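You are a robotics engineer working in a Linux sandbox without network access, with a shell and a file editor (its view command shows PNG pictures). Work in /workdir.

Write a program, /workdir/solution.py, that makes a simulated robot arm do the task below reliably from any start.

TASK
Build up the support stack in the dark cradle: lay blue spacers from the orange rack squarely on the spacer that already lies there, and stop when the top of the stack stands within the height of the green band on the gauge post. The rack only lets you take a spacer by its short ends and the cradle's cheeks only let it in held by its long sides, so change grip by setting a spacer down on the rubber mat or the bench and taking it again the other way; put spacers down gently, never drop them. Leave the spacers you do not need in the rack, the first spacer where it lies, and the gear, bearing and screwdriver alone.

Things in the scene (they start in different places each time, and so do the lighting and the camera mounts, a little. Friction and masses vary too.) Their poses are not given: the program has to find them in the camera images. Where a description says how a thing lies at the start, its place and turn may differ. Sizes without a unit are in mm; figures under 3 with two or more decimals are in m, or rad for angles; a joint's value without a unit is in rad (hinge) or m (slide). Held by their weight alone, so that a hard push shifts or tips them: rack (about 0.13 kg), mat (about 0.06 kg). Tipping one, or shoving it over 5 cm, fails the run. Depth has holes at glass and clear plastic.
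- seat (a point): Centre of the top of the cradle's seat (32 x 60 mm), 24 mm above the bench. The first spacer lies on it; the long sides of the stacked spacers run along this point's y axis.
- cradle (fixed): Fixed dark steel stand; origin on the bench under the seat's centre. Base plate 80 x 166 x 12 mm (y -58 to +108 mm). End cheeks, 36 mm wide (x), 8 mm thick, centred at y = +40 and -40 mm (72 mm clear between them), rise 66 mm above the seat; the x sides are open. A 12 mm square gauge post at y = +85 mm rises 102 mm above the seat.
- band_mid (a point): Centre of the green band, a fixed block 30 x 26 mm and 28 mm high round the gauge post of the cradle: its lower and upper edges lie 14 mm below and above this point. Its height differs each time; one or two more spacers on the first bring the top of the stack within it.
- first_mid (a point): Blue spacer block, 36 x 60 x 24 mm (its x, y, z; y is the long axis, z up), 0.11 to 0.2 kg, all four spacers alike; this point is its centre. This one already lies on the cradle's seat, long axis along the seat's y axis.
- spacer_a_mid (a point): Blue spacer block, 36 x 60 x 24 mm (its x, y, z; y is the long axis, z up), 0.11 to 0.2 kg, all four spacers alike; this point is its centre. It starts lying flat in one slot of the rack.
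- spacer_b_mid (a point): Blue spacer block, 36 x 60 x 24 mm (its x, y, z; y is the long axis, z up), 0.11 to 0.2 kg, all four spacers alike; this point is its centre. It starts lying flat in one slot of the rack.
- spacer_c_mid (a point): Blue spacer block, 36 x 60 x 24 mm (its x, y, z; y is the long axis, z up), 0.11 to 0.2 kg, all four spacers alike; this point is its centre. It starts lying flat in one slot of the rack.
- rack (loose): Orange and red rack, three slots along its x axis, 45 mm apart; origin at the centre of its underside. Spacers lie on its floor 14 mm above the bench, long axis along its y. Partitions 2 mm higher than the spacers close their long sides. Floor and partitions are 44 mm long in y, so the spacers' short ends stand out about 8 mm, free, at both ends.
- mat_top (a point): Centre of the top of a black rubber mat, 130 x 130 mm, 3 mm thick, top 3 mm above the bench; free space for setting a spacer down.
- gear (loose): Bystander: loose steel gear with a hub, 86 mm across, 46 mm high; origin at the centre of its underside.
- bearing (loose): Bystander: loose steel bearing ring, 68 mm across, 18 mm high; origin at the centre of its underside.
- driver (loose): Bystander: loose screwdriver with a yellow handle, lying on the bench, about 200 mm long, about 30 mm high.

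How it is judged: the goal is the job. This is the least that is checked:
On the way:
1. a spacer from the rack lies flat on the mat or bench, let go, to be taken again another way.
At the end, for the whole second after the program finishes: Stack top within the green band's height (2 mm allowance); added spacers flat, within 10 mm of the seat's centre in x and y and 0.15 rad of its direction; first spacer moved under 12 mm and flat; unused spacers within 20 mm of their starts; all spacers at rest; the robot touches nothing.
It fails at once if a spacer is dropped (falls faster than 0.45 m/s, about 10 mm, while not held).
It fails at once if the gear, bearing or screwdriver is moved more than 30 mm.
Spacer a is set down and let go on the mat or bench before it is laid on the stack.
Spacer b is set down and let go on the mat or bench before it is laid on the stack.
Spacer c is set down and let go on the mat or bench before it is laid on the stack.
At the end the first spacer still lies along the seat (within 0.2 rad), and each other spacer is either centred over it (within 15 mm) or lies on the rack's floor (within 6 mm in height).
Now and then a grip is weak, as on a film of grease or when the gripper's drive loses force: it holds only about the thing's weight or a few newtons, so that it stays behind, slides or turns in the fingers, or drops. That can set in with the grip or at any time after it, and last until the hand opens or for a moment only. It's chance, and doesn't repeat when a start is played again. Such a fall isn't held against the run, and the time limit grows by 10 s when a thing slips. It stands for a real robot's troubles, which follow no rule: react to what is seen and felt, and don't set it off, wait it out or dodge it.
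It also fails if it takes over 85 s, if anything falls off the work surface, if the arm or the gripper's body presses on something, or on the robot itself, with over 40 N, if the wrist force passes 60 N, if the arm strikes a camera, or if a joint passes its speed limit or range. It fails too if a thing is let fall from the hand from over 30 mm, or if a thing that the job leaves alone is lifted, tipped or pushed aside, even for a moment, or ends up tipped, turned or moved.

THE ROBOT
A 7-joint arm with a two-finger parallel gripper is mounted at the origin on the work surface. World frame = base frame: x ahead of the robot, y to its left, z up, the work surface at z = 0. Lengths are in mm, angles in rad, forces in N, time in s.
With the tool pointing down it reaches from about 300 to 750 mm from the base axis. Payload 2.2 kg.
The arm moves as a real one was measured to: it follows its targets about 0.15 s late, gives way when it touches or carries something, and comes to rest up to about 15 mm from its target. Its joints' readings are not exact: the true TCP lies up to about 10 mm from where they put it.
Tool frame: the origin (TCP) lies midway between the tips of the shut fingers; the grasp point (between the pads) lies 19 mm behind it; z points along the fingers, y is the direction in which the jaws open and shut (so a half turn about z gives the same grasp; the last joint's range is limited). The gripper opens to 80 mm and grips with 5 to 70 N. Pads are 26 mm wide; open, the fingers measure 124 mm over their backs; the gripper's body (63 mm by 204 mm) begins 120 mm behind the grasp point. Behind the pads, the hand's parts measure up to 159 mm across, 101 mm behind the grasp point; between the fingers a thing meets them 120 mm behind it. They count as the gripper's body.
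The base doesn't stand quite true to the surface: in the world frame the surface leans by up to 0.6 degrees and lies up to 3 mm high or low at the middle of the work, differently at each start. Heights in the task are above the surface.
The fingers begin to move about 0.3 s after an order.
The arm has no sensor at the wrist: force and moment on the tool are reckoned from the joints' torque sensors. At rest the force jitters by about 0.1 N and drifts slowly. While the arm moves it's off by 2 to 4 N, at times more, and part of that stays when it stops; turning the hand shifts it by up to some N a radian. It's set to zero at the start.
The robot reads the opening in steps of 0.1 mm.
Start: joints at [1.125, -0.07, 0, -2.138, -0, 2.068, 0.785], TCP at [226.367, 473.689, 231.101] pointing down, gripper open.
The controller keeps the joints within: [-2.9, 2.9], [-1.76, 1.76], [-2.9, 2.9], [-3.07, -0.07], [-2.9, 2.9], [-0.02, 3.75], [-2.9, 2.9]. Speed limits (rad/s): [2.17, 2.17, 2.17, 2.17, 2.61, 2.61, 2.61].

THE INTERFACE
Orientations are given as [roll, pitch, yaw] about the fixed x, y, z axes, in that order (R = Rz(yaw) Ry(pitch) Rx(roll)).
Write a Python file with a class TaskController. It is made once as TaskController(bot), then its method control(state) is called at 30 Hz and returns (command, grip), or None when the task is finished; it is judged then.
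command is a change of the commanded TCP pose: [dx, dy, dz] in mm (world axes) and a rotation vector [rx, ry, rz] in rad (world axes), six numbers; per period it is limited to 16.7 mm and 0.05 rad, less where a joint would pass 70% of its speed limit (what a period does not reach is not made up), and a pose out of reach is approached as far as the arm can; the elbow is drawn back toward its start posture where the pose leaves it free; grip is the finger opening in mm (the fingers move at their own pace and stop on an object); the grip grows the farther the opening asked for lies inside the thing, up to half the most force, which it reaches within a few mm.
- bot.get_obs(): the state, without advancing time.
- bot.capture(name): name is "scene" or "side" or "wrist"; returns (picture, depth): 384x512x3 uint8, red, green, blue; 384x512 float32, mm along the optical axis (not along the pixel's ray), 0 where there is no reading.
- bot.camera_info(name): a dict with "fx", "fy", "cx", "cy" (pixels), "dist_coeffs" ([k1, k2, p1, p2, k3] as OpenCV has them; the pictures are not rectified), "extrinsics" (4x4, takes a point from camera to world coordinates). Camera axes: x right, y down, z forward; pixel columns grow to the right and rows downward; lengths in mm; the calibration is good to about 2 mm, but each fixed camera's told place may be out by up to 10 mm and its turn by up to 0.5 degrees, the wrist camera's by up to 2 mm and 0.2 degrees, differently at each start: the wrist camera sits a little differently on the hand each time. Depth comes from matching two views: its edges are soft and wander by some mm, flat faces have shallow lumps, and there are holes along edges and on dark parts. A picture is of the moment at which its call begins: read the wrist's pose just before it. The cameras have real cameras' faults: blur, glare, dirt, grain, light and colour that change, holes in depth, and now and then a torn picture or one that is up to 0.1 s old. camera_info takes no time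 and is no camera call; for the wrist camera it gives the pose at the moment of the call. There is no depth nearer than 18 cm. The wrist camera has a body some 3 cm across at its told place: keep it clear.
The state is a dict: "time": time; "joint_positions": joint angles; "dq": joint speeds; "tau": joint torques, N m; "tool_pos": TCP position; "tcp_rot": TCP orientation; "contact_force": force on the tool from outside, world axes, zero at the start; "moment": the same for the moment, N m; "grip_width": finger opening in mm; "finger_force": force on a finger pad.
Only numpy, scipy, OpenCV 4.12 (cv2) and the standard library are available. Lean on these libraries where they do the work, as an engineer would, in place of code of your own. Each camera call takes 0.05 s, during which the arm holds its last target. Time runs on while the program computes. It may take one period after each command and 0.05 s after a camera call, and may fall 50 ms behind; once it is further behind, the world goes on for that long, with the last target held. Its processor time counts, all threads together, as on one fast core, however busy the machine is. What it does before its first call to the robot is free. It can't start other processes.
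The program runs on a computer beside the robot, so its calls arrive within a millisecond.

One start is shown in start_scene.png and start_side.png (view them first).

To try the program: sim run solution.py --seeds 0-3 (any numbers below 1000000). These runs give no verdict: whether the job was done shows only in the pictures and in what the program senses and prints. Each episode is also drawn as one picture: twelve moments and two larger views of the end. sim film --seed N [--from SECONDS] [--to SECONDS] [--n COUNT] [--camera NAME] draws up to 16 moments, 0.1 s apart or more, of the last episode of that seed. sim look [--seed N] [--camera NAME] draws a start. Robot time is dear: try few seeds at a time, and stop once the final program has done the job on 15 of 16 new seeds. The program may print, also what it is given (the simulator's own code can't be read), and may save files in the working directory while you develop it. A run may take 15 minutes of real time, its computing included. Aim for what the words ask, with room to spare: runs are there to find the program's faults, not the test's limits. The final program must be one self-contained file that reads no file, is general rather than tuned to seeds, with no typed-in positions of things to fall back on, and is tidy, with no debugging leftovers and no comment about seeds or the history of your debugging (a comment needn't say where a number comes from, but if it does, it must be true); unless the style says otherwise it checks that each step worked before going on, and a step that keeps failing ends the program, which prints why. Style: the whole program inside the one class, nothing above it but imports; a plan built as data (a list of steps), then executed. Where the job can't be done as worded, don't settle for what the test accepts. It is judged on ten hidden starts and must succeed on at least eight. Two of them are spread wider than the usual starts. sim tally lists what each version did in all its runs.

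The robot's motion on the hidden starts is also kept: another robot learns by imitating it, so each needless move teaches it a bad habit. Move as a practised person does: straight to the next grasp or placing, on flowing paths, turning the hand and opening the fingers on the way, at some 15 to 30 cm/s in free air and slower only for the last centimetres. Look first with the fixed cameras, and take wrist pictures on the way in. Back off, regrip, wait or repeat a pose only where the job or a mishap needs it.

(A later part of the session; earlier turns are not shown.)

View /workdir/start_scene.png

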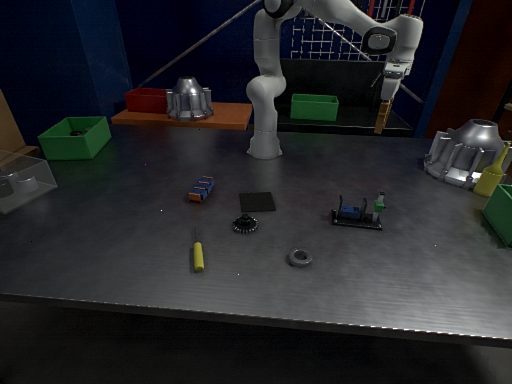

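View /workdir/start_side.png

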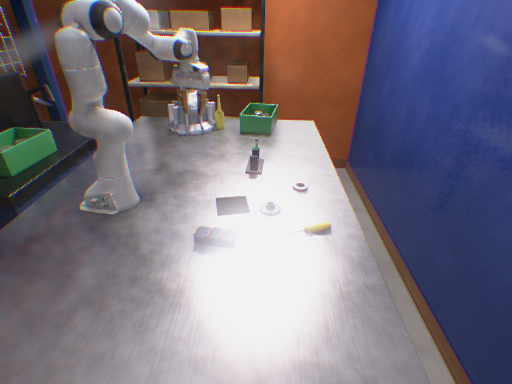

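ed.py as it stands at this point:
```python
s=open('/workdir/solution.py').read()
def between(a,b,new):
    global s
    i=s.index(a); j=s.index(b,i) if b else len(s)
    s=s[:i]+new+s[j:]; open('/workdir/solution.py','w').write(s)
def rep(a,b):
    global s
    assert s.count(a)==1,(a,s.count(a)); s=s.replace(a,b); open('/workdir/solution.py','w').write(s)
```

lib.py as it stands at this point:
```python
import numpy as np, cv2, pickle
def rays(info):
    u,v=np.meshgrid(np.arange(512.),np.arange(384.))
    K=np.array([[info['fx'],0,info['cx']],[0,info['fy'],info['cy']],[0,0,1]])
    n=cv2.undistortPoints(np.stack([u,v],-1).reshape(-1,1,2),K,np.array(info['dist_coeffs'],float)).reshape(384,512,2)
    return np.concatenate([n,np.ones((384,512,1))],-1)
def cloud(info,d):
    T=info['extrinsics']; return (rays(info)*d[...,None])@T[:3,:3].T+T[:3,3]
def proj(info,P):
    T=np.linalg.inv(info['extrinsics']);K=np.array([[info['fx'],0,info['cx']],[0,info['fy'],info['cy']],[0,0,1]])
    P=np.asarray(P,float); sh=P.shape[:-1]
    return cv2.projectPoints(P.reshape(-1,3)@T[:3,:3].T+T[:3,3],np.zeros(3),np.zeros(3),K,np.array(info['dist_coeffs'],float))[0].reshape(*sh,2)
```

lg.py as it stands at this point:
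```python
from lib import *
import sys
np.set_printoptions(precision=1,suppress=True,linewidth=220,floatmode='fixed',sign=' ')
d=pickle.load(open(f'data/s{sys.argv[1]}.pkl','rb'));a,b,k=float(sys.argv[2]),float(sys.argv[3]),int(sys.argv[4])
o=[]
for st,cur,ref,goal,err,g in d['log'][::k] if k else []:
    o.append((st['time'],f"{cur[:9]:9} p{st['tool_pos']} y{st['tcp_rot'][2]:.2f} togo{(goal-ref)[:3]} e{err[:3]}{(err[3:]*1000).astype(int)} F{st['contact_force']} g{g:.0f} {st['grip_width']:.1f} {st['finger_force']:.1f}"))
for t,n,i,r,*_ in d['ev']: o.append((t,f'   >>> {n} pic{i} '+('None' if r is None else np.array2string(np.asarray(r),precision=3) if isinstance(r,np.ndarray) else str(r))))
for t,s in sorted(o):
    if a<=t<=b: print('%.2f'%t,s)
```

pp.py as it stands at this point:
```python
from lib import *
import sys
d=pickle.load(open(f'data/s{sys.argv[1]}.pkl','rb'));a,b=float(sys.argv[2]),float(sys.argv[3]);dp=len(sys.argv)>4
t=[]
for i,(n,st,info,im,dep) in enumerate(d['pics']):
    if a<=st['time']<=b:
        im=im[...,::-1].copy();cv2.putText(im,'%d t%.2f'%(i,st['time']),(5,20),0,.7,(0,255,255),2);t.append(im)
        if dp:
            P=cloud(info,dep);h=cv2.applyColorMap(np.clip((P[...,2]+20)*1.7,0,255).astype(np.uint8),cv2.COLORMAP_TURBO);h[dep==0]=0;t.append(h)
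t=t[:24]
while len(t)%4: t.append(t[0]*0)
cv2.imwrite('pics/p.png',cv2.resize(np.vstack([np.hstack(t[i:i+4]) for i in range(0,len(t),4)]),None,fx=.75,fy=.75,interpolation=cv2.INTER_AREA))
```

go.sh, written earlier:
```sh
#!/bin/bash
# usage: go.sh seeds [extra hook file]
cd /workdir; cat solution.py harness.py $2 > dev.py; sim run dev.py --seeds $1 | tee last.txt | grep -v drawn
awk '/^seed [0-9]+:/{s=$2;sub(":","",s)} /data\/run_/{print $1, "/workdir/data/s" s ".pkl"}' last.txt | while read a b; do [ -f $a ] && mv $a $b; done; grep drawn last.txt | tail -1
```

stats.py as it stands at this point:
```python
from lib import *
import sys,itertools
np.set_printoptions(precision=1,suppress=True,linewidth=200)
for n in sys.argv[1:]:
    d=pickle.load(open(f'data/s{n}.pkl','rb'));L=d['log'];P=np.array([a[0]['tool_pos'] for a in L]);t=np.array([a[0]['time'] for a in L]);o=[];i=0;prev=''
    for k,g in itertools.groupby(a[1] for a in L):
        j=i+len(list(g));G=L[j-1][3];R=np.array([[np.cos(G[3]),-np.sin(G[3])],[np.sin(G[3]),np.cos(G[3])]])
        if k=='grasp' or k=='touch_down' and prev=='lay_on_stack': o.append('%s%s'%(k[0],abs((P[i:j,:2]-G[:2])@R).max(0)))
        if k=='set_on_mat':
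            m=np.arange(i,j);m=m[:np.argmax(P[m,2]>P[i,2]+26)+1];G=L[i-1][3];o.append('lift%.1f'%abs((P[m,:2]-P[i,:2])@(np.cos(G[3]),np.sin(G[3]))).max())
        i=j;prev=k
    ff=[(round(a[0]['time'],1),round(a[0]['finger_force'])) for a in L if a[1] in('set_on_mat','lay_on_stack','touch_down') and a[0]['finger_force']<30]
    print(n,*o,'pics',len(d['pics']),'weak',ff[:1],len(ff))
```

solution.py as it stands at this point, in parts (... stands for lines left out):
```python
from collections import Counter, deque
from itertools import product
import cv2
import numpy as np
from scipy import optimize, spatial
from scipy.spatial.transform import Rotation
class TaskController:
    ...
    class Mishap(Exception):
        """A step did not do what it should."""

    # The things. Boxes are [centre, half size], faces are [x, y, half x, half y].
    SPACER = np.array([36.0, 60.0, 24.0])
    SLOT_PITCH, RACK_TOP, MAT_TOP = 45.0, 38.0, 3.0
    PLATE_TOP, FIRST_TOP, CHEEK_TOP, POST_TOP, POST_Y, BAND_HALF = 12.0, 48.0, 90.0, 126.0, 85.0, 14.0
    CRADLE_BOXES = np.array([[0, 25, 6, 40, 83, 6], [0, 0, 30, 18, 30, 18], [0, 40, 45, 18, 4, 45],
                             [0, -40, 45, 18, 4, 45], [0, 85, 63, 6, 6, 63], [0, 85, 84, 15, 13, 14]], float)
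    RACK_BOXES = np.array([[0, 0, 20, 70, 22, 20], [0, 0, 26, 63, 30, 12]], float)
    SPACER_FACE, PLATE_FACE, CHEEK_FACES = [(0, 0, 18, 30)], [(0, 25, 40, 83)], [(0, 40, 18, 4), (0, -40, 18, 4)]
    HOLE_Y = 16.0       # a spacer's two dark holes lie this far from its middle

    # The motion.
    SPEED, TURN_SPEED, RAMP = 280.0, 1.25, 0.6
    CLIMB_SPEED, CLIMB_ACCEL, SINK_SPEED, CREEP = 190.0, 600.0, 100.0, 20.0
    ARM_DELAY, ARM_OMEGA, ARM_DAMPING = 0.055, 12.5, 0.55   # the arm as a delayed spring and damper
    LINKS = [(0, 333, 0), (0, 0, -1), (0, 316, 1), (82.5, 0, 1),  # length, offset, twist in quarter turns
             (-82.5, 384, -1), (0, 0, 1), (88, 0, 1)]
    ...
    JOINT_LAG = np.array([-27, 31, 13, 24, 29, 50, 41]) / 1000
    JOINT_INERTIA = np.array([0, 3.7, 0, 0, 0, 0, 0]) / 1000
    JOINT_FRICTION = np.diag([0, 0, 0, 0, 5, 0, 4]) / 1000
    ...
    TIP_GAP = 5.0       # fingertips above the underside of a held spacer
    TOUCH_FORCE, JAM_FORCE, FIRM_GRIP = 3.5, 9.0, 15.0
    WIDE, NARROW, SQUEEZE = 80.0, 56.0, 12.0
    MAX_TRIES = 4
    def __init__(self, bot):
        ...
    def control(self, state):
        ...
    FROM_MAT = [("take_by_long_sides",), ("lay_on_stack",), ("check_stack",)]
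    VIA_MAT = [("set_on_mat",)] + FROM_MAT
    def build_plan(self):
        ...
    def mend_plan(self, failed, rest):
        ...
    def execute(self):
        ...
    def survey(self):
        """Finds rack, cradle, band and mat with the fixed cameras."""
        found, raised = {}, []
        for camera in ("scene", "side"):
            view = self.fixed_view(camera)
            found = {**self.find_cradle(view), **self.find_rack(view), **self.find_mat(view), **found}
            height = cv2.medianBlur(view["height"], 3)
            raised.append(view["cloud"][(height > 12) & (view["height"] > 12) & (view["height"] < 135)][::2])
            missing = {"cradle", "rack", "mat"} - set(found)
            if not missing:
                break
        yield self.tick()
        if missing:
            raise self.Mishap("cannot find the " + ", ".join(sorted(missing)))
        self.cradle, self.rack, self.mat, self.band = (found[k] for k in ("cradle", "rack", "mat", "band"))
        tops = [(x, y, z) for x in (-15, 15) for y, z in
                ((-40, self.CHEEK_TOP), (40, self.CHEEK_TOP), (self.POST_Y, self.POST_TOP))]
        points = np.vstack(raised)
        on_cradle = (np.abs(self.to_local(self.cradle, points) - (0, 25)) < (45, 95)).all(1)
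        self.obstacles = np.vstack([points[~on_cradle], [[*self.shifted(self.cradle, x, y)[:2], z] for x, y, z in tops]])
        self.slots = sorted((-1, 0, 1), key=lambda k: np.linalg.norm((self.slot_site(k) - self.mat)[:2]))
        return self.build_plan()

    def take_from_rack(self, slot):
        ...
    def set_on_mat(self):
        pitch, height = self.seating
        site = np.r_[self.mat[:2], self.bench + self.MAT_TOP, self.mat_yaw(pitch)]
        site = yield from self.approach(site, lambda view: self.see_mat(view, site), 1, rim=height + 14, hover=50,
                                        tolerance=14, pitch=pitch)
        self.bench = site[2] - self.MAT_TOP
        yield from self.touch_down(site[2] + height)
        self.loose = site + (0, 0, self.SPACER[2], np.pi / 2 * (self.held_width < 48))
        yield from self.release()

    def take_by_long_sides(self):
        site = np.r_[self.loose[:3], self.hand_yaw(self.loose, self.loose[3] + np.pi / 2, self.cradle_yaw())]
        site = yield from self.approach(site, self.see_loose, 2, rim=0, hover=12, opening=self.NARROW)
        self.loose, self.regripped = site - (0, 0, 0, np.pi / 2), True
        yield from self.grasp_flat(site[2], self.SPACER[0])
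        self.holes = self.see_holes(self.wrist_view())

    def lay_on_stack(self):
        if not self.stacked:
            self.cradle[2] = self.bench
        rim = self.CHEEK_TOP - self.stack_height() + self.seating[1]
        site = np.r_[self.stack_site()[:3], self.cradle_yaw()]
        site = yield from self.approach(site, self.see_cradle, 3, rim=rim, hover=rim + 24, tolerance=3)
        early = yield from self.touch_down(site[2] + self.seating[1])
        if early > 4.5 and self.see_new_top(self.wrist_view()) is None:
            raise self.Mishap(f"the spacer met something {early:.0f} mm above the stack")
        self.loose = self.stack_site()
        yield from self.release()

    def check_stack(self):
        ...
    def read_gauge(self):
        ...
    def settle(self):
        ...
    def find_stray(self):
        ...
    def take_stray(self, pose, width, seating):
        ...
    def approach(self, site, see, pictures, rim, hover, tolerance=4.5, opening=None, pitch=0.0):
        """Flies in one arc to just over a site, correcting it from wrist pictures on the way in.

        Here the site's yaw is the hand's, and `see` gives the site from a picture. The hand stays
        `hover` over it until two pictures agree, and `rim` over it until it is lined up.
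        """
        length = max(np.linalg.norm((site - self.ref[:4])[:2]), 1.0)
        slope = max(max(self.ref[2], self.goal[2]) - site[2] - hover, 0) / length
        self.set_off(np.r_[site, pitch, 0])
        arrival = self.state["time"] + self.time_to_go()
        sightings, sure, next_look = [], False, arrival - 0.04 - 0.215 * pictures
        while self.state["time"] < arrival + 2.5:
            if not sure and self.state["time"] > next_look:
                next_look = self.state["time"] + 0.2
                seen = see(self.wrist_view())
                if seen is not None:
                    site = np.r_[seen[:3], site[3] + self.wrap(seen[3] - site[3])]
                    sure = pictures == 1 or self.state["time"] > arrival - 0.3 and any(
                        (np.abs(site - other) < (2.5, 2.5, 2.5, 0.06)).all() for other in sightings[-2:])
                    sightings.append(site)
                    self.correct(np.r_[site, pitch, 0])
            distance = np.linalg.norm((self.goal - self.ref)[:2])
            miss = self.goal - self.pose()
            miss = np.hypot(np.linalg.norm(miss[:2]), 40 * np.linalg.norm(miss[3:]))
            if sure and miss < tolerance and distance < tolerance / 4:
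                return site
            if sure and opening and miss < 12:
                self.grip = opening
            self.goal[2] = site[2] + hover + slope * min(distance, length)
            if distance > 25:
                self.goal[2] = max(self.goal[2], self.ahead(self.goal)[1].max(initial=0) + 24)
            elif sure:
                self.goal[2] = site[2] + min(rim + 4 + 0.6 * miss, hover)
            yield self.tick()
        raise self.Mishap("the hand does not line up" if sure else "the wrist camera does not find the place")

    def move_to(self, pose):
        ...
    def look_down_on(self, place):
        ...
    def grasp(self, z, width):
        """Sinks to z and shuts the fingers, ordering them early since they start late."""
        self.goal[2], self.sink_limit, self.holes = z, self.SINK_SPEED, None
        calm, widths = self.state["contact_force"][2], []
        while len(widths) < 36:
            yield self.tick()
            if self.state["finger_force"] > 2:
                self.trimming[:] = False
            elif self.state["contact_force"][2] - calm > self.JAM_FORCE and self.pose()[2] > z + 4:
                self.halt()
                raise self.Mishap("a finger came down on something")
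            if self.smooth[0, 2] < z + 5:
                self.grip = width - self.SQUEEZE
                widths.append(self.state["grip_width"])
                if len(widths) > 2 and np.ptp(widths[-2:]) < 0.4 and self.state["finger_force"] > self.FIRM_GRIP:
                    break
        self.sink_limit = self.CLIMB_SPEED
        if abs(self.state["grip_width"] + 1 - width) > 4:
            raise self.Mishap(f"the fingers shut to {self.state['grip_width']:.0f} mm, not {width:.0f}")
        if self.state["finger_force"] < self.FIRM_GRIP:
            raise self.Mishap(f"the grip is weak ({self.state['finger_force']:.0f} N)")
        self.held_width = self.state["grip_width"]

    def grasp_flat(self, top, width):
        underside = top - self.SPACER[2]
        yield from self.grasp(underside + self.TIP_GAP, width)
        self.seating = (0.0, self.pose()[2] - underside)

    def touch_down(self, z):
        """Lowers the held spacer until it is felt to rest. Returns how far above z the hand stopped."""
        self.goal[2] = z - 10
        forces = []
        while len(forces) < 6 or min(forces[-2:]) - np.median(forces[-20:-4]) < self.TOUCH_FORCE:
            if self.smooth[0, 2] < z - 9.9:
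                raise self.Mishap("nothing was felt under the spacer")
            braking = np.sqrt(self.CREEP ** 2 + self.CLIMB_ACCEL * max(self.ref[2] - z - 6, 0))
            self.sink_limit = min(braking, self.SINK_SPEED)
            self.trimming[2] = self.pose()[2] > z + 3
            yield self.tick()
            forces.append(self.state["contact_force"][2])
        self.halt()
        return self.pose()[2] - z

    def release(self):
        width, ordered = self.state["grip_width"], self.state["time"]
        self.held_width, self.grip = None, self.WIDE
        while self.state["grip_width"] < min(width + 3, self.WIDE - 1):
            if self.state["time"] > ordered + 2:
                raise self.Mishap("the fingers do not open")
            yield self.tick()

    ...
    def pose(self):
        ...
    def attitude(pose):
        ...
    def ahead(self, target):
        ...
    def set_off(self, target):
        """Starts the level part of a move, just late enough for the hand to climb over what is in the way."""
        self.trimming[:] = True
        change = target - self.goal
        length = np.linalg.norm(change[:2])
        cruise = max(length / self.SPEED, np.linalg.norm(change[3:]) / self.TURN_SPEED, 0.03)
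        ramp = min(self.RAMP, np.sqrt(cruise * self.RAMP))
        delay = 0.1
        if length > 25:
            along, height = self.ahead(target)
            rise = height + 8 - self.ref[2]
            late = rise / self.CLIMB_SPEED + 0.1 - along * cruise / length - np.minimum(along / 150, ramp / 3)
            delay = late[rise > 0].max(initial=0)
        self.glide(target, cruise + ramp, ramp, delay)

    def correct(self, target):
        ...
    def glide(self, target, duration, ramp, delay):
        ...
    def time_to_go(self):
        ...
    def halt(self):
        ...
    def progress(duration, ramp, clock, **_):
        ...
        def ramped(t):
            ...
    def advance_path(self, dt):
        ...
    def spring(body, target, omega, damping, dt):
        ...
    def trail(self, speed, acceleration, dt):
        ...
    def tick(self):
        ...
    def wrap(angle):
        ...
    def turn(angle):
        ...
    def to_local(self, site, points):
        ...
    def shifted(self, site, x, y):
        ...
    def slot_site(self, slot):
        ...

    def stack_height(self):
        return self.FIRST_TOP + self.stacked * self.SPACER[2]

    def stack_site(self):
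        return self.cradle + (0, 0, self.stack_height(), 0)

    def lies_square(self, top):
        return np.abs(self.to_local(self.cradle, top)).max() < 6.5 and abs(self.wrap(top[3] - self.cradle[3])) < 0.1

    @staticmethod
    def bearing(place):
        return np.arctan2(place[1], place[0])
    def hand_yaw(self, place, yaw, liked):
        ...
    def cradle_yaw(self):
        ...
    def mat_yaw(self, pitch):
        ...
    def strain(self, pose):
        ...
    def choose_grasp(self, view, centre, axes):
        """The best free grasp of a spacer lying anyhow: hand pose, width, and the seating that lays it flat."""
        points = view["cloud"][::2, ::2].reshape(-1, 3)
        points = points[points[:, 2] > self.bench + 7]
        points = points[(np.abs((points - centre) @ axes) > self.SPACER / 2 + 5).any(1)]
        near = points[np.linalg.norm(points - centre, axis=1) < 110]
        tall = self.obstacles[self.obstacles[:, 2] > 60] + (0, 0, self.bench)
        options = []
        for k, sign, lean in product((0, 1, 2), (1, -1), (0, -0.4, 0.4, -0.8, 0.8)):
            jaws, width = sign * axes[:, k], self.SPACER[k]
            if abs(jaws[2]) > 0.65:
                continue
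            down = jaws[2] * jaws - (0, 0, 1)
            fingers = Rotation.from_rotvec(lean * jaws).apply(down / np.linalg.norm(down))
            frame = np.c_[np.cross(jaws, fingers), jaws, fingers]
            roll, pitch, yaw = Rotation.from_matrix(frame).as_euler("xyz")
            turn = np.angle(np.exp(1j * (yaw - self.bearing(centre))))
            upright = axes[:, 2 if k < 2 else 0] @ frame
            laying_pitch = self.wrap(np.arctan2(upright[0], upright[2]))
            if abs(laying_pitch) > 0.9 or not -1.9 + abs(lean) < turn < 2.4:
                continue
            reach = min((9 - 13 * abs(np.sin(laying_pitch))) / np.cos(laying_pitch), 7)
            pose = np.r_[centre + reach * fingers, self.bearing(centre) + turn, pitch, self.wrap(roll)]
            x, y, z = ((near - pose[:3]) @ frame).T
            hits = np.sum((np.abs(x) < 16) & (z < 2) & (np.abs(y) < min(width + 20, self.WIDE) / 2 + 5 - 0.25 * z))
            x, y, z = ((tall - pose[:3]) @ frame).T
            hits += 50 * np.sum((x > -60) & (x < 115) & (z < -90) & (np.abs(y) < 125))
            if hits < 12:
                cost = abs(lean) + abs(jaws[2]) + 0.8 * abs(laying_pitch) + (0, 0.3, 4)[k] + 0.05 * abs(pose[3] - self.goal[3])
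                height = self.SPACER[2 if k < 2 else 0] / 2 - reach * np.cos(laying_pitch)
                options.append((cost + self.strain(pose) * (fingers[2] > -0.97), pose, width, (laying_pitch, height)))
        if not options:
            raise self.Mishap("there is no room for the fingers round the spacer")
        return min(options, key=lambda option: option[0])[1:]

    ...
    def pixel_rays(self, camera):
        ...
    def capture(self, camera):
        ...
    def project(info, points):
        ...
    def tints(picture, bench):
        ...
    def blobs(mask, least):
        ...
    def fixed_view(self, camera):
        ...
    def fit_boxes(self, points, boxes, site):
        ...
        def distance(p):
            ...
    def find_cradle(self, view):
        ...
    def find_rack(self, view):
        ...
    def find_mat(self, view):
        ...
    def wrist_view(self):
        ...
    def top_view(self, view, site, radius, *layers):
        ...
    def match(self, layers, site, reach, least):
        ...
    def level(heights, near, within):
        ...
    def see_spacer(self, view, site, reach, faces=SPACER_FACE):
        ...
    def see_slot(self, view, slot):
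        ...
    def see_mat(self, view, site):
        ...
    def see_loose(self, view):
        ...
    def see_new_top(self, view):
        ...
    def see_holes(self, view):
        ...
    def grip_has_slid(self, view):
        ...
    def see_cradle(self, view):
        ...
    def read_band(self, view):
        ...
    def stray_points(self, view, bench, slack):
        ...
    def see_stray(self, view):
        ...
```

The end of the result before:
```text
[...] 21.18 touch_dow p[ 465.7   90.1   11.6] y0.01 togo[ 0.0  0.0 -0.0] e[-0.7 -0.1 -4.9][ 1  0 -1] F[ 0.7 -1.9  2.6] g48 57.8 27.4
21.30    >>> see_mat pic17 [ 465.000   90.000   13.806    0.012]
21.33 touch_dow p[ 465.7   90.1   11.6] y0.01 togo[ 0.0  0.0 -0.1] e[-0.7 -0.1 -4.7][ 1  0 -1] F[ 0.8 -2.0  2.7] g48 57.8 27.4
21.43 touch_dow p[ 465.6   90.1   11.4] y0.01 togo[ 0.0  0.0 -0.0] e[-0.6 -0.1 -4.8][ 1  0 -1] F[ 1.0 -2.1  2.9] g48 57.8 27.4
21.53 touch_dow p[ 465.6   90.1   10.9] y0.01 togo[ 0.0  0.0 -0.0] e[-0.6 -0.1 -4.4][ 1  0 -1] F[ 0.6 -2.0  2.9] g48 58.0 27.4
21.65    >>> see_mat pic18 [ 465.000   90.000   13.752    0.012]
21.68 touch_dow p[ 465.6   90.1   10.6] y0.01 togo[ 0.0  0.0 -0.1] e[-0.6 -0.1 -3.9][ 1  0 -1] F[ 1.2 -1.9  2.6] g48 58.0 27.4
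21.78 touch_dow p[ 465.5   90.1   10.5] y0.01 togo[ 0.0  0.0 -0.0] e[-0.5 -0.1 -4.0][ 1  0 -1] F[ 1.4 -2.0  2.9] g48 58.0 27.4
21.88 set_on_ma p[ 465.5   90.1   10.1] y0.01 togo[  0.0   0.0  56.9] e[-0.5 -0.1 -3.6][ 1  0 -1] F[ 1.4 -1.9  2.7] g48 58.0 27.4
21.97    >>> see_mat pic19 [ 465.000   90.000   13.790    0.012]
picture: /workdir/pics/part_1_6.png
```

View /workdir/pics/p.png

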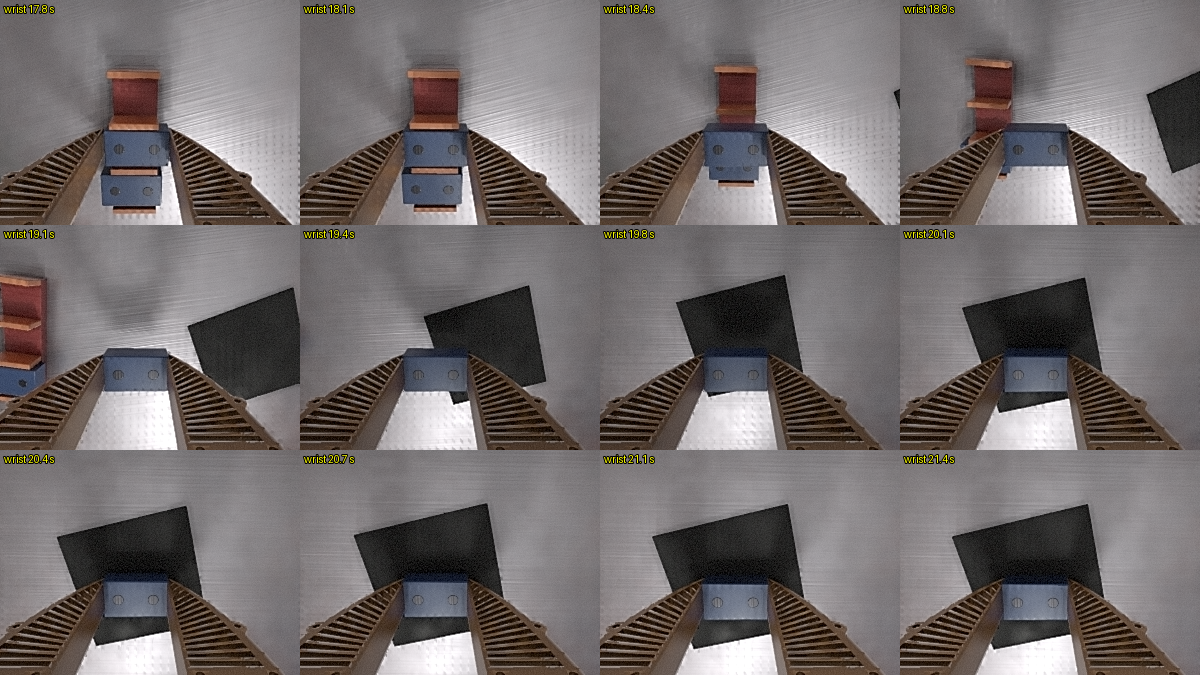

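```bash
cd /workdir; python3 - <<'EOF'
from ed import *
between('        """Lowers the held spacer until','    def release','''        """Lowers the held spacer until it rests. Returns how far above z the hand stopped.

        In a slippery grip the spacer slides up instead of pushing back, so the force asked for
        fades once the hand is below z.
        """
        self.goal[2] = z - 12
        forces, push, height = [], 0.0, np.inf
        while height > -3.5 and push < np.interp(height, (-2, 0), (1.2, self.TOUCH_FORCE)):
            if self.smooth[0, 2] < z - 11.99:
                raise self.Mishap("the spacer cannot be brought down to rest")
            braking = np.sqrt(self.CREEP ** 2 + self.CLIMB_ACCEL * max(self.ref[2] - z - 6, 0))
            self.sink_limit = min(braking, self.SINK_SPEED)
            self.trimming[2] = height > 3
            yield self.tick()
            height = self.pose()[2] - z
            forces.append(self.state["contact_force"][2])
            if len(forces) > 5:
                push = min(forces[-2:]) - np.median(forces[-20:-4])
        self.halt()
        return height

''')
rep('if not sure and self.state["time"] > next_look:','if not sure and self.state["time"] > next_look and self.pose()[2] > site[2] + rim:')
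rep('        delay = 0.1\n','        delay = 0.25 if self.held_width else 0.1\n')
EOF
cat > fz.py <<'E'
from lib import *
import sys,itertools
o=[]
for n in sys.argv[1:]:
    L=pickle.load(open(f'data/s{n}.pkl','rb'))['log'];r=[];q=[]
    for k,g in itertools.groupby(L,lambda a:a[1]):
        g=list(g);f=[a[0]['contact_force'][2] for a in g];z=np.array([a[0]['tool_pos'][2] for a in g])
        if k=='touch_down': r.append(round(max([min(f[i-2:i])-np.median(f[max(i-20,0):i-4]) for i in range(6,len(f)) if z[i-1]>z[-1]+2.5],default=0),1))
        if k=='grasp': q.append(round(max([x-f[0] for x,h in zip(f,z) if h>z[-1]+4],default=0),1))
    print(n,'free-air push',*r,' grasp',*q)
E
python3 fz.py 0 1 2 3 4 5 6 7
mk(){ cat > hook_$1.py <<E
    def hook(s, r):
        t = s.state['time']; p = s.pose()
        if not hasattr(s, 't0') and s.held_width and ($2): s.t0 = t; print('forced open at %.1f' % t)
        return (r[0], 80.0) if hasattr(s, 't0') and t < s.t0 + 0.25 else r
E
}
mk a "s.cur=='set_on_mat' and np.linalg.norm((p[:4]-s.loose)[:2])>10"
mk b "s.cur=='lay_on_stack' and p[2]>85"
mk c "s.cur=='lay_on_stack' and np.linalg.norm((p[:4]-s.cradle)[:2])<125"
mk d "s.cur=='lay_on_stack' and np.linalg.norm((p[:4]-s.cradle)[:2])<40"
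mk e "s.cur=='set_on_mat' and p[2]>s.loose[2]-8"
./go.sh 6; ./go.sh 8 hook_a.py; ./go.sh 9 hook_b.py; ./go.sh 5 hook_c.py
```

```text
0 free-air push 0.2 1.7  grasp 0.1 1.7
1 free-air push 1.1 1.8 1.0 1.0  grasp 0.9 2.4 1.3 2.7
2 free-air push 0.1 2.0  grasp 2.2 1.9
3 free-air push 0.7 1.2 1.3 0.8  grasp 1.5 2.1 1.6 1.8 0.4
4 free-air push 0.5 1.7 1.4 2.2  grasp 0.8 2.2 2.2 1.7
5 free-air push 0.5 1.3  grasp 1.2 0.9
6 free-air push 1.5 2.5 3.2 0 0 0  grasp 1.9 2.0 0.9
7 free-air push 1.4 1.3  grasp 1.5 1.6
seed 6: ran (29.4 s, 0.2 s of it while the program computed)
  peaks (forces smoothed over 0.04 s; joint_speed as a share of its limit): {'wrist_N': 7.13, 'joint_speed': 0.49}
  printed:
    Done: 2 added, stack top at 96 mm, band from 85 to 113 mm.
    /workdir/data/run_202932.pkl band [98.93 98.86] t 28.1 td 0.2 | td -1.5 | top [1.3 1. ] z-0.9 a0.005 | td -0.4 | td -0.7 | top [1.1 1.1] z-0.9 a0.001
1 run
seed 6 drawn, picture: /workdir/pics/film_21_6.png
seed 8: ran (21.3 s, 0.18 s of it while the program computed)
  peaks (forces smoothed over 0.04 s; joint_speed as a share of its limit): {'wrist_N': 6.26, 'joint_speed': 0.6}
  printed:
    forced open at 4.3
    5.2 s, set_on_mat: the spacer slipped out of the fingers
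    Done: 1 added, stack top at 72 mm, band from 62 to 90 mm.
    /workdir/data/run_202445.pkl band [75.98] t 20.0 td -0.2 | td -1.1 | top [2.  0.6] z-1.1 a0.029
1 run
seed 8 drawn, picture: /workdir/pics/film_22_8.png
seed 9: ran (20.81 s, 0.19 s of it while the program computed)
  peaks (forces smoothed over 0.04 s; joint_speed as a share of its limit): {'wrist_N': 20.12, 'joint_speed': 0.48}
  printed:
    forced open at 11.4
    12.0 s, lay_on_stack: the spacer has moved in the fingers
    12.4 s, set_on_mat: the spacer slipped out of the fingers
    Done: 1 added, stack top at 72 mm, band from 55 to 83 mm.
    /workdir/data/run_198304.pkl band [69.24 69.28 69.  ] t 19.5 td 0.9 | td -0.8 | top None | top [ 2.9 -0.5] z-0.4 a0.006
1 run
seed 9 drawn, picture: /workdir/pics/film_23_9.png
seed 5: ran (28.42 s, 0.17 s of it while the program computed)
  peaks (forces smoothed over 0.04 s; joint_speed as a share of its limit): {'wrist_N': 6.65, 'joint_speed': 0.49}
  printed:
    forced open at 11.2
    12.1 s, lay_on_stack: the spacer slipped out of the fingers
    Done: 1 added, stack top at 72 mm, band from 62 to 90 mm.
    /workdir/data/run_201766.pkl band [75.83 75.77] t 27.1 td 0.3 | td 2.2 | td -0.0 | top [ 2.  -0.9] z0.1 a0.021
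1 run
seed 5 drawn, picture: /workdir/pics/film_24_5.png
```

```bash
cd /workdir; python3 lg.py 9 11.3 16 3 | cut -c1-60,95-; python3 lg.py 5 12 20 0; python3 pp.py 5 12 28; cp pics/p.png pics/p1.png; sim film --seed 9 --from 11.5 --to 15.4 --n 12 --camera wrist; cp $(ls -t pics/part* | head -1) pics/p.png
```

View /workdir/pics/p.png

View /workdir/pics/p1.png

View /workdir/pics/film_24_5.png

```text
11.34 lay_on_st p[ 508.1   32.4   71.3] y1.89 togo[  84.1  1-21  -9  -4] F[-1.1 -0.3 -2.9] g24 33.8 35.0
11.44 lay_on_st p[ 518.3   55.4   92.1] y1.87 togo[  71.5  1-15 -11   0] F[-1.0  0.7 -1.4] g24 33.8 35.0
11.54 lay_on_st p[ 529.7   80.8  107.6] y1.85 togo[  58.9  1-10  -9   5] F[-0.9 -0.1 -1.6] g24 33.8 35.0
11.64 lay_on_st p[ 542.8  105.8  116.4] y1.84 togo[ 46.3  91-5  9] F[-1.3  0.4 -1.2] g24 33.8 35.0
11.76    >>> see_cradle pic9 [ 640.475  237.342   53.665    
11.76    >>> see_holes pic9 [[ 18.771  -0.370]
 [-13.230  -0.355]]
11.79 lay_on_st p[ 566.7  143.0  116.5] y1.81 togo[ 44.4  43 5 11] F[-0.7  1.9 -0.6] g24 38.7 0.0
11.89 lay_on_st p[ 580.8  164.3  112.4] y1.80 togo[ 30.3  2313  6] F[-1.4 -2.4 -1.7] g24 47.9 0.0
11.97    >>> see_holes pic10 None
12.03    >>> see_holes pic11 None
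12.09 set_on_ma p[ 609.7  210.6  115.9] y1.78 togo[-107.9 -2  21   0] F[ 0.4  3.1  0.4] g24 52.4 0.0
12.19 set_on_ma p[ 614.2  216.7  116.5] y1.79 togo[-103.0 -115 -2] F[ 1.1  2.5 -0.7] g24 43.1 0.0
12.29 set_on_ma p[ 614.1  213.9  118.8] y1.79 togo[ -94.8 -1-8  8 -5] F[ 0.5  2.8 -1.3] g24 33.1 0.0
12.39 release   p[ 612.7  205.4  122.4] y1.78 togo[ 0.0  0.0-4] F[ 0.7  3.0 -0.8] g80 25.5 0.0
12.49 release   p[ 604.6  190.6  126.5] y1.77 togo[ 0.0  0.0-9] F[-0.2 -0.3  0.8] g80 24.2 0.0
12.59 release   p[ 593.3  180.1  126.0] y1.77 togo[ 0.0  0.022] F[ 0.6  0.3 -0.7] g80 24.1 0.0
12.69 release   p[ 585.5  174.8  123.7] y1.77 togo[ 0.0  0.031] F[-0.3  0.3 -0.7] g80 25.2 0.0
12.81    >>> see_stray pic12 (array([ 574.3,  183.3,   16.8]
       [-0.3, -0.9,  0.0],
       [-0.0,  0.0,  1.0]]))
12.86    >>> see_loose pic13 [574.205 183.304  28.741  -1.22
12.89 take_by_l p[ 586.6  173.1  121.5] y1.78 togo[-16.6   56 -15] F[-0.5 -0.2 -0.5] g80 43.0 0.0
12.99 take_by_l p[ 588.1  173.7  121.2] y1.78 togo[-10.1   35  -9] F[-0.9 -0.6 -0.4] g80 53.0 0.0
13.07    >>> see_loose pic14 [574.304 183.252  28.871  -1.22
13.14 take_by_l p[ 588.0  176.0  118.8] y1.82 togo[ -0.2   0 0] F[-0.3 -0.3 -1.3] g80 68.0 0.0
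13.24 take_by_l p[ 582.2  178.7  111.4] y1.86 togo[  0.0   0-4  0] F[ 0.1  0.3 -0.1] g56 77.4 0.0
13.34 grasp     p[ 573.8  180.5   95.6] y1.89 togo[  0.0   0 0 -2] F[-2.2  1.4  0.0] g56 79.6 0.0
13.44 grasp     p[ 570.6  181.7   76.2] y1.90 togo[  0.0   0 1] F[-1.6  1.0 -1.5] g56 80.0 0.0
13.54 grasp     p[ 572.2  183.5   59.7] y1.91 togo[  0.0   0 7] F[-2.3  0.1  0.5] g56 80.0 1.3
13.64 grasp     p[ 571.6  183.3   52.8] y1.91 togo[  0.0   0 4] F[-1.6  0.5 -0.5] g56 73.7 0.3
13.74 grasp     p[ 573.0  184.1   46.6] y1.91 togo[  0.0   0 9  8] F[-0.6 -0.3 -1.0] g56 64.3 0.0
13.84 grasp     p[ 573.0  184.7   35.5] y1.91 togo[ 0.0  0.00   7] F[-1.1  0.2  0.4] g56 57.2 0.4
13.94 grasp     p[ 570.5  183.8   23.5] y1.91 togo[ 0.0  0.0 F[-6.9 -1.9  3.6] g56 56.1 3.9
14.04 grasp     p[ 570.1  183.5   19.9] y1.91 togo[ 0.0  0.0 F[-14.4  -4.0  11.0] g24 55.8 11.8
14.14 grasp     p[ 569.6  183.3   19.9] y1.91 togo[ 0.0  0.0 F[-7.8 -1.7  7.7] g24 55.9 8.2
14.24 grasp     p[ 569.6  183.2   19.9] y1.91 togo[ 0.0  0.0 F[-7.5 -1.6  8.2] g24 55.9 8.5
14.34 grasp     p[ 569.7  183.1   19.9] y1.91 togo[ 0.0  0.0 F[-8.4 -2.2  6.4] g24 54.8 5.3
14.44 grasp     p[ 571.1  183.6   17.8] y1.91 togo[ 0.0  0.0 F[ 0.1 -0.3 -0.0] g24 46.7 0.2
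14.54 grasp     p[ 571.7  183.8   13.1] y1.91 togo[ 0.0  0.0 F[-0.3  0.4 -0.7] g24 36.9 0.0
14.66    >>> see_holes pic15 [[ 16.754  -0.301]
 [-15.418  -0.197]]
14.69 lay_on_st p[ 572.5  184.0   12.1] y1.91 togo[  66.0    5  5] F[-0.1  0.2  0.5] g24 33.8 35.0
14.79 lay_on_st p[ 573.0  184.0   12.4] y1.91 togo[  66.0    5  6] F[-0.9  0.5 -2.2] g24 33.8 35.0
14.89 lay_on_st p[ 576.0  184.6   14.9] y1.91 togo[ 66.0  5612] F[-1.0  1.5 -3.2] g24 33.8 35.0
14.99 lay_on_st p[ 579.9  185.4   23.6] y1.92 togo[ 66.0  5620] F[-0.5  0.7 -3.9] g24 33.8 35.0
15.09 lay_on_st p[ 579.7  184.6   41.0] y1.92 togo[ 66.0  5615] F[-0.0  2.6 -4.2] g24 33.8 35.0
15.19 lay_on_st p[ 576.8  183.2   63.4] y1.91 togo[ 66.0  56 6] F[-0.9  0.7 -1.7] g24 33.8 35.0
15.29 lay_on_st p[ 573.3  182.2   85.0] y1.91 togo[ 64.3  55 0] F[-0.6  1.2 -3.6] g24 33.8 35.0
15.39 lay_on_st p[ 570.8  181.8  101.9] y1.91 togo[ 56.9  49-1] F[-1.4  0.7 -1.7] g24 33.8 35.0
15.47    >>> see_cradle pic16 [ 639.879  240.833   53.828   
15.47    >>> see_holes pic16 [[ 16.785  -0.357]
 [-15.340  -0.214]]
15.54 lay_on_st p[ 573.2  185.5  114.3] y1.90 togo[ 32.3  28   1  -3] F[-0.1 -0.0 -1.8] g24 33.8 35.0
15.64 lay_on_st p[ 581.1  192.1  117.2] y1.89 togo[ 16.2  12   6   4] F[-2.2 -1.3 -1.6] g24 33.8 35.0
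15.69    >>> see_cradle pic17 [ 648.172  245.586   56.146   
15.69    >>> see_holes pic17 [[ 16.843  -0.404]
 [-15.263  -0.188]]
15.79 lay_on_st p[ 609.8  214.2  119.5] y1.84 togo[ 5.1  3.49  11] F[-0.3  1.4 -2.6] g24 33.8 35.0
15.91    >>> see_cradle pic18 [ 640.143  241.463   53.421   
15.91    >>> see_holes pic18 [[ 16.788  -0.314]
 [-15.396  -0.146]]
15.94 lay_on_st p[ 635.4  234.6  123.3] y1.79 togo[ -5.9  -30  12] F[-0.4  1.5 -2.2] g24 33.8 35.0
13.29    >>> see_stray pic12 (array([ 666.3,  223.0,   20.6]), array([[-1.0, -0.1, -0.0],
       [ 0.1, -1.0, -0.0],
       [-0.0, -0.0,  1.0]]))
18.71    >>> see_mat pic13 [515.000 -30.000   7.001  -0.153]
picture: /workdir/pics/part_2_9.png
```

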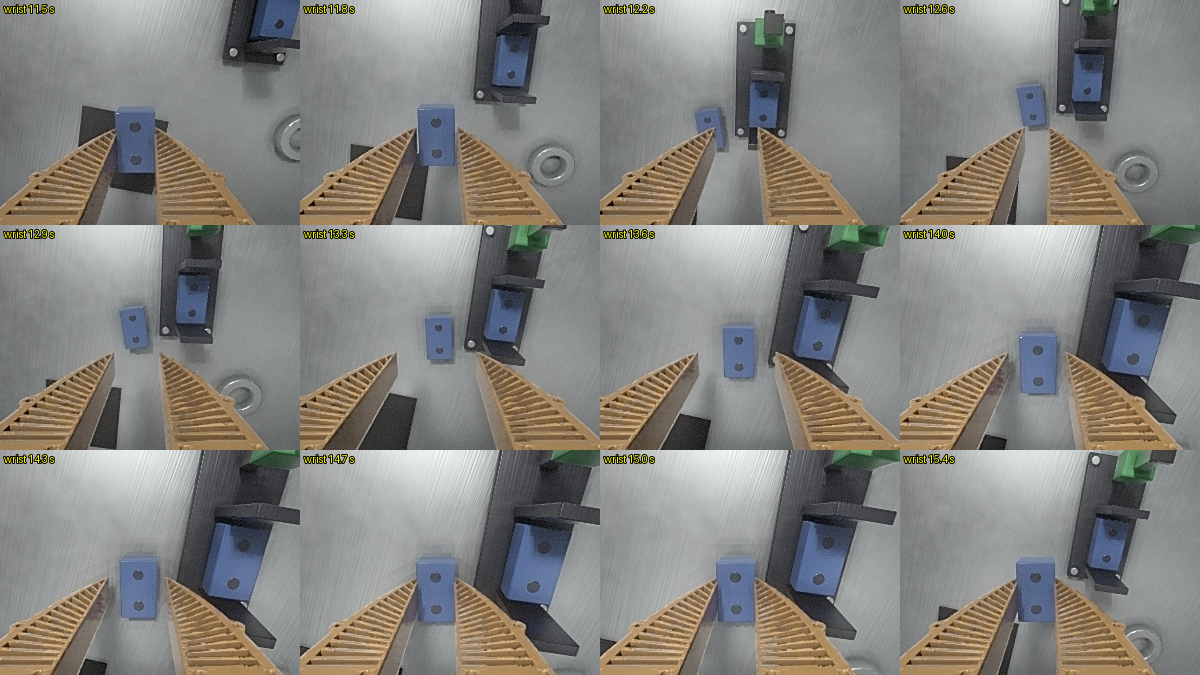

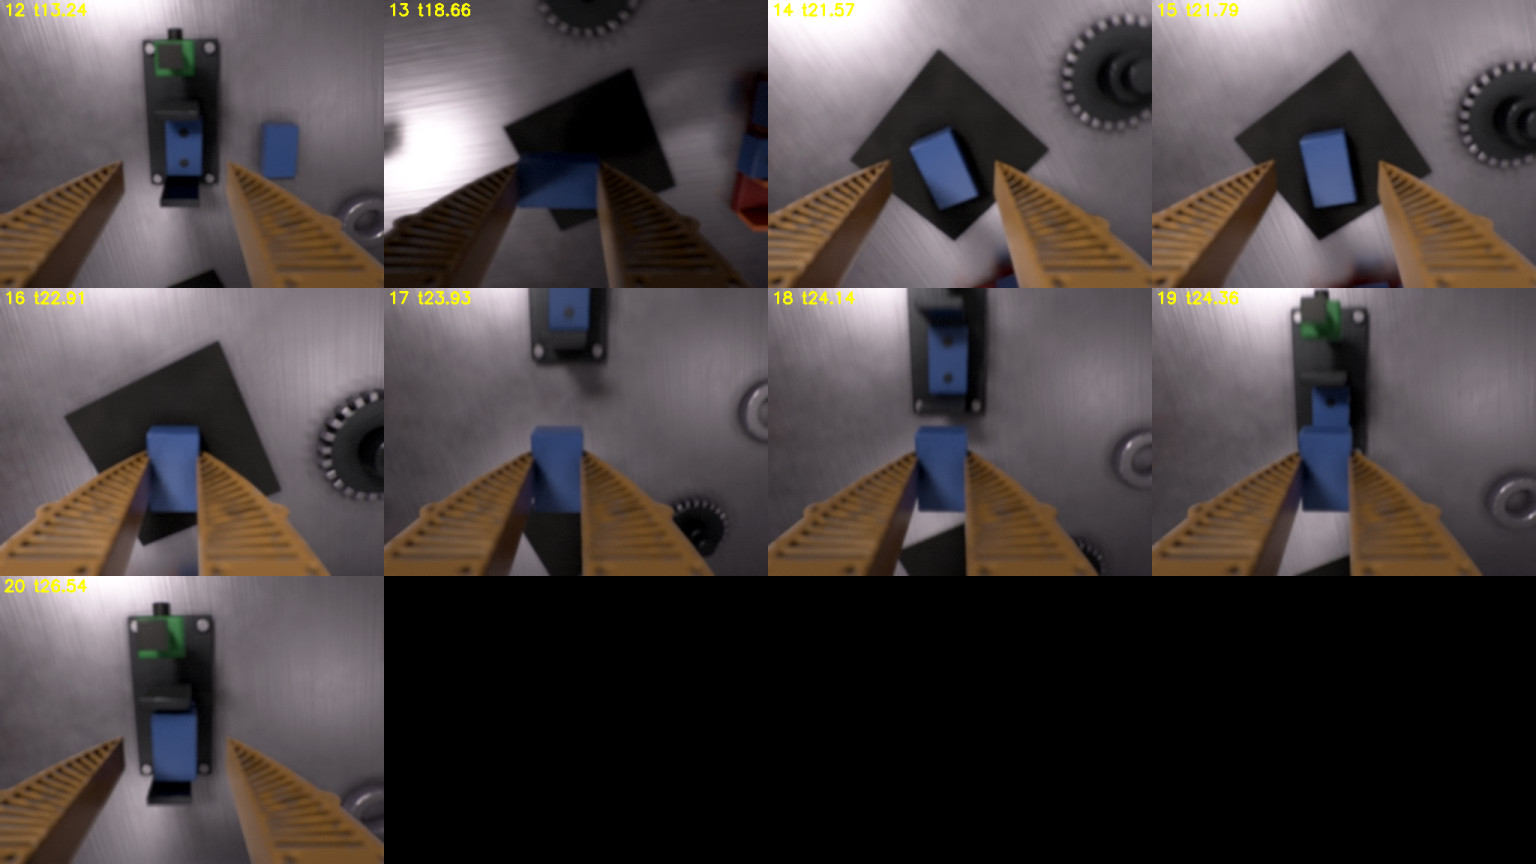

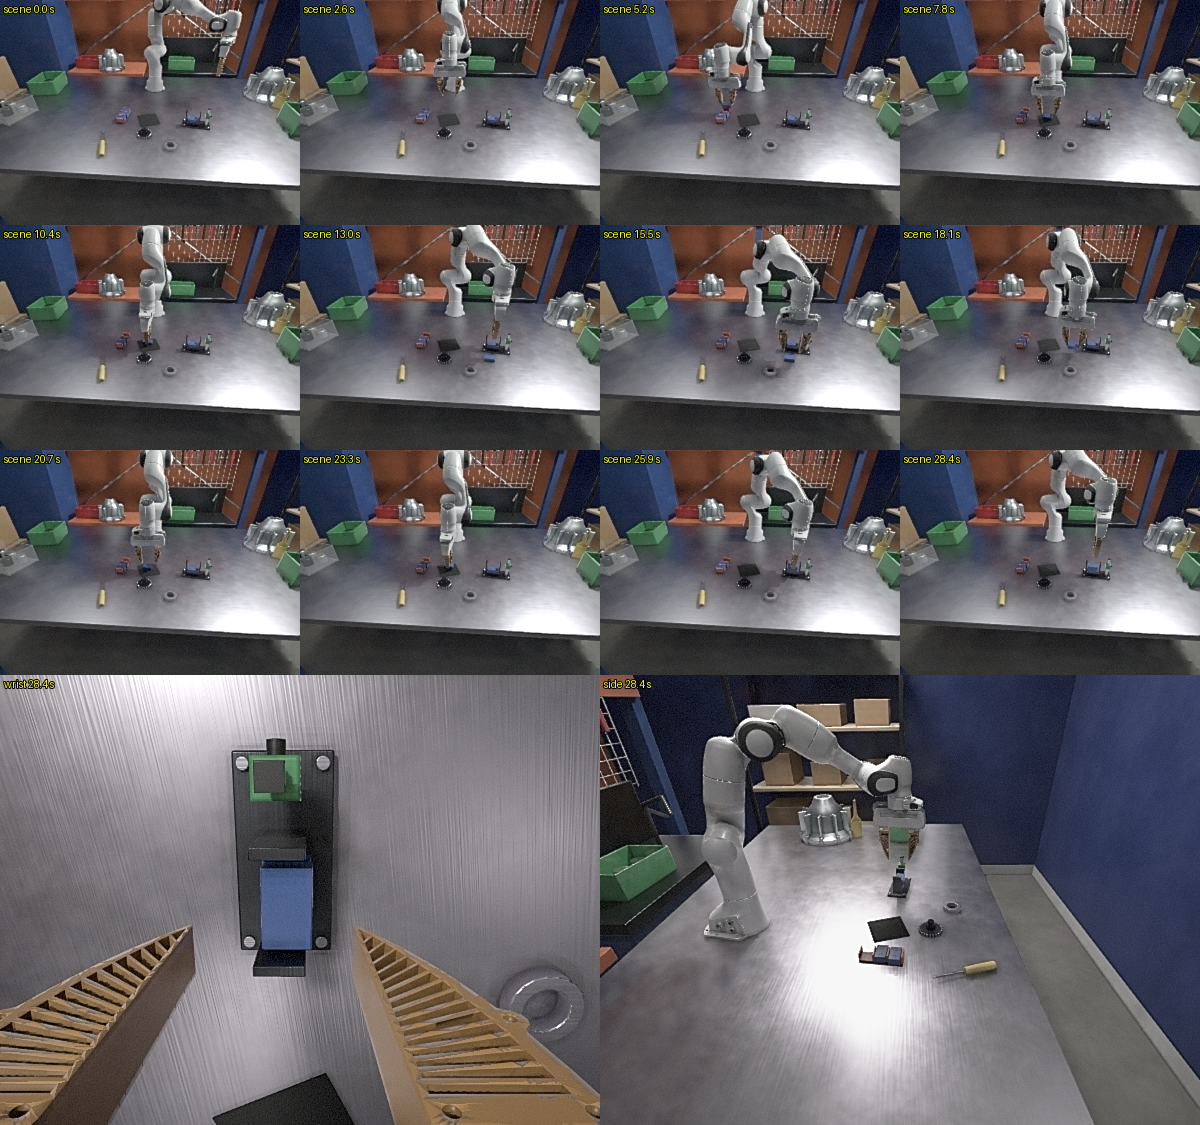

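```bash
cd /workdir; python3 - <<'EOF'
from ed import *
between('    def touch_down','        self.goal[2] = z - 12','''    def touch_down(self, z):
        """Lowers the held spacer until it rests. Returns how far above z the hand stopped."""
        early = yield from self.lower(z, self.SINK_SPEED)
        if early > 4.5:     # the force reading can mislead at speed, so feel again slowly
            early = yield from self.lower(z, self.CREEP)
        return early

    def lower(self, z, speed):
        """Sinks, creeping near z, until something pushes back. Returns the height above z.

        In a slippery grip the spacer slides up instead of pushing back, so the force asked for
        fades once the hand is below z.
        """
        self.trimming[:] = True
''')
rep('np.interp(height, (-2, 0), (1.2, self.TOUCH_FORCE))','self.TOUCH_FORCE * np.interp(height, (-2, 0, 3, 6), (0.35, 1, 1, 1.6))')
rep('min(braking, self.SINK_SPEED)','min(braking, speed)')
rep('''            elif self.state["contact_force"][2] - calm > self.JAM_FORCE and self.pose()[2] > z + 4:''',
'''            pushed = self.state["contact_force"][2] - calm > self.JAM_FORCE
            if pushed and self.pose()[2] > z + 10:''')
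rep('''        points = points[points[:, 2] > self.bench + 7]
''','''        points = np.vstack([points[points[:, 2] > self.bench + 7], self.cradle_points() + (0, 0, self.bench)])
''')
rep('''    def lies_square(''','''    def cradle_points(self):
        """Points on the top faces of the cradle's parts, with their heights above the bench."""
        points = []
        for x, y, z, half_x, half_y, half_z in self.CRADLE_BOXES:
            grid = np.mgrid[x - half_x:x + half_x + 1:4, y - half_y:y + half_y + 1:4].reshape(2, -1).T
            points.append(np.c_[grid @ self.turn(self.cradle[3]).T + self.cradle[:2], np.full(len(grid), z + half_z)])
        return np.vstack(points)

    def lies_square(''')
between('        tops = [(x, y, z)','        points = np.vstack(raised)','')
rep('[[*self.shifted(self.cradle, x, y)[:2], z] for x, y, z in tops]','self.cradle_points()')
rep('[0, 85, 84, 15, 13, 14]','[0, 85, 106, 15, 13, 14]')
rep('''            if hits < 12:
                cost = abs(lean)''','''            if hits < 25:
                cost = 0.2 * hits + abs(lean)''')
rep('''    def take_by_long_sides(self):
''','''    def take_by_long_sides(self):
        if self.pose()[2] > self.loose[2] + 20:
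            self.grip = self.NARROW
''')
EOF
cat > hook_f.py <<'E'
    def set_on_mat(s):
        if not hasattr(s, 't0'): s.t0 = 1; s.seating = (-1.15, 17); print('toppling on purpose')
        yield from _Base.set_on_mat(s)
E
(./go.sh 0 hook_d.py; ./go.sh 7 hook_e.py; ./go.sh 2 hook_f.py)
```

```text
seed 0: ran (20.97 s, 0.2 s of it while the program computed)
  peaks (forces smoothed over 0.04 s; joint_speed as a share of its limit): {'wrist_N': 14.7, 'joint_speed': 0.48}
  printed:
    forced open at 10.6
    11.5 s, lay_on_stack: the spacer slipped out of the fingers
    Done: 1 added, stack top at 72 mm, band from 53 to 81 mm.
    /workdir/data/run_199000.pkl band [67.19] t 19.7 td 0.2 | td -1.6 | top [1. 1.] z-0.9 a0.009
1 run
seed 0 drawn, picture: /workdir/pics/film_25_0.png
seed 7: ran (19.07 s, 0.18 s of it while the program computed)
  peaks (forces smoothed over 0.04 s; joint_speed as a share of its limit): {'wrist_N': 5.14, 'joint_speed': 0.49}
  printed:
    forced open at 5.3
    6.2 s, set_on_mat: the spacer slipped out of the fingers
    9.8 s, lay_on_stack: the spacer slipped out of the fingers
    Done: 1 added, stack top at 72 mm, band from 64 to 92 mm.
    /workdir/data/run_194502.pkl band [77.76] t 17.8 td -0.6 | top [-1.   1.3] z0.2 a0.039
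1 run
seed 7 drawn, picture: /workdir/pics/film_26_7.png
seed 2: ran (18.28 s, 0.18 s of it while the program computed)
  peaks (forces smoothed over 0.04 s; joint_speed as a share of its limit): {'wrist_N': 5.44, 'joint_speed': 0.73}
  printed:
    toppling on purpose
    8.2 s, set_on_mat: the hand does not line up
    11.2 s, set_on_mat: the hand does not line up
    14.1 s, set_on_mat: the hand does not line up
    17.0 s, set_on_mat: the hand does not line up
    Giving up: set_on_mat has failed 4 times.
    /workdir/data/run_197782.pkl band [] t 17.0 
1 run
seed 2 drawn, picture: /workdir/pics/film_27_2.png
```

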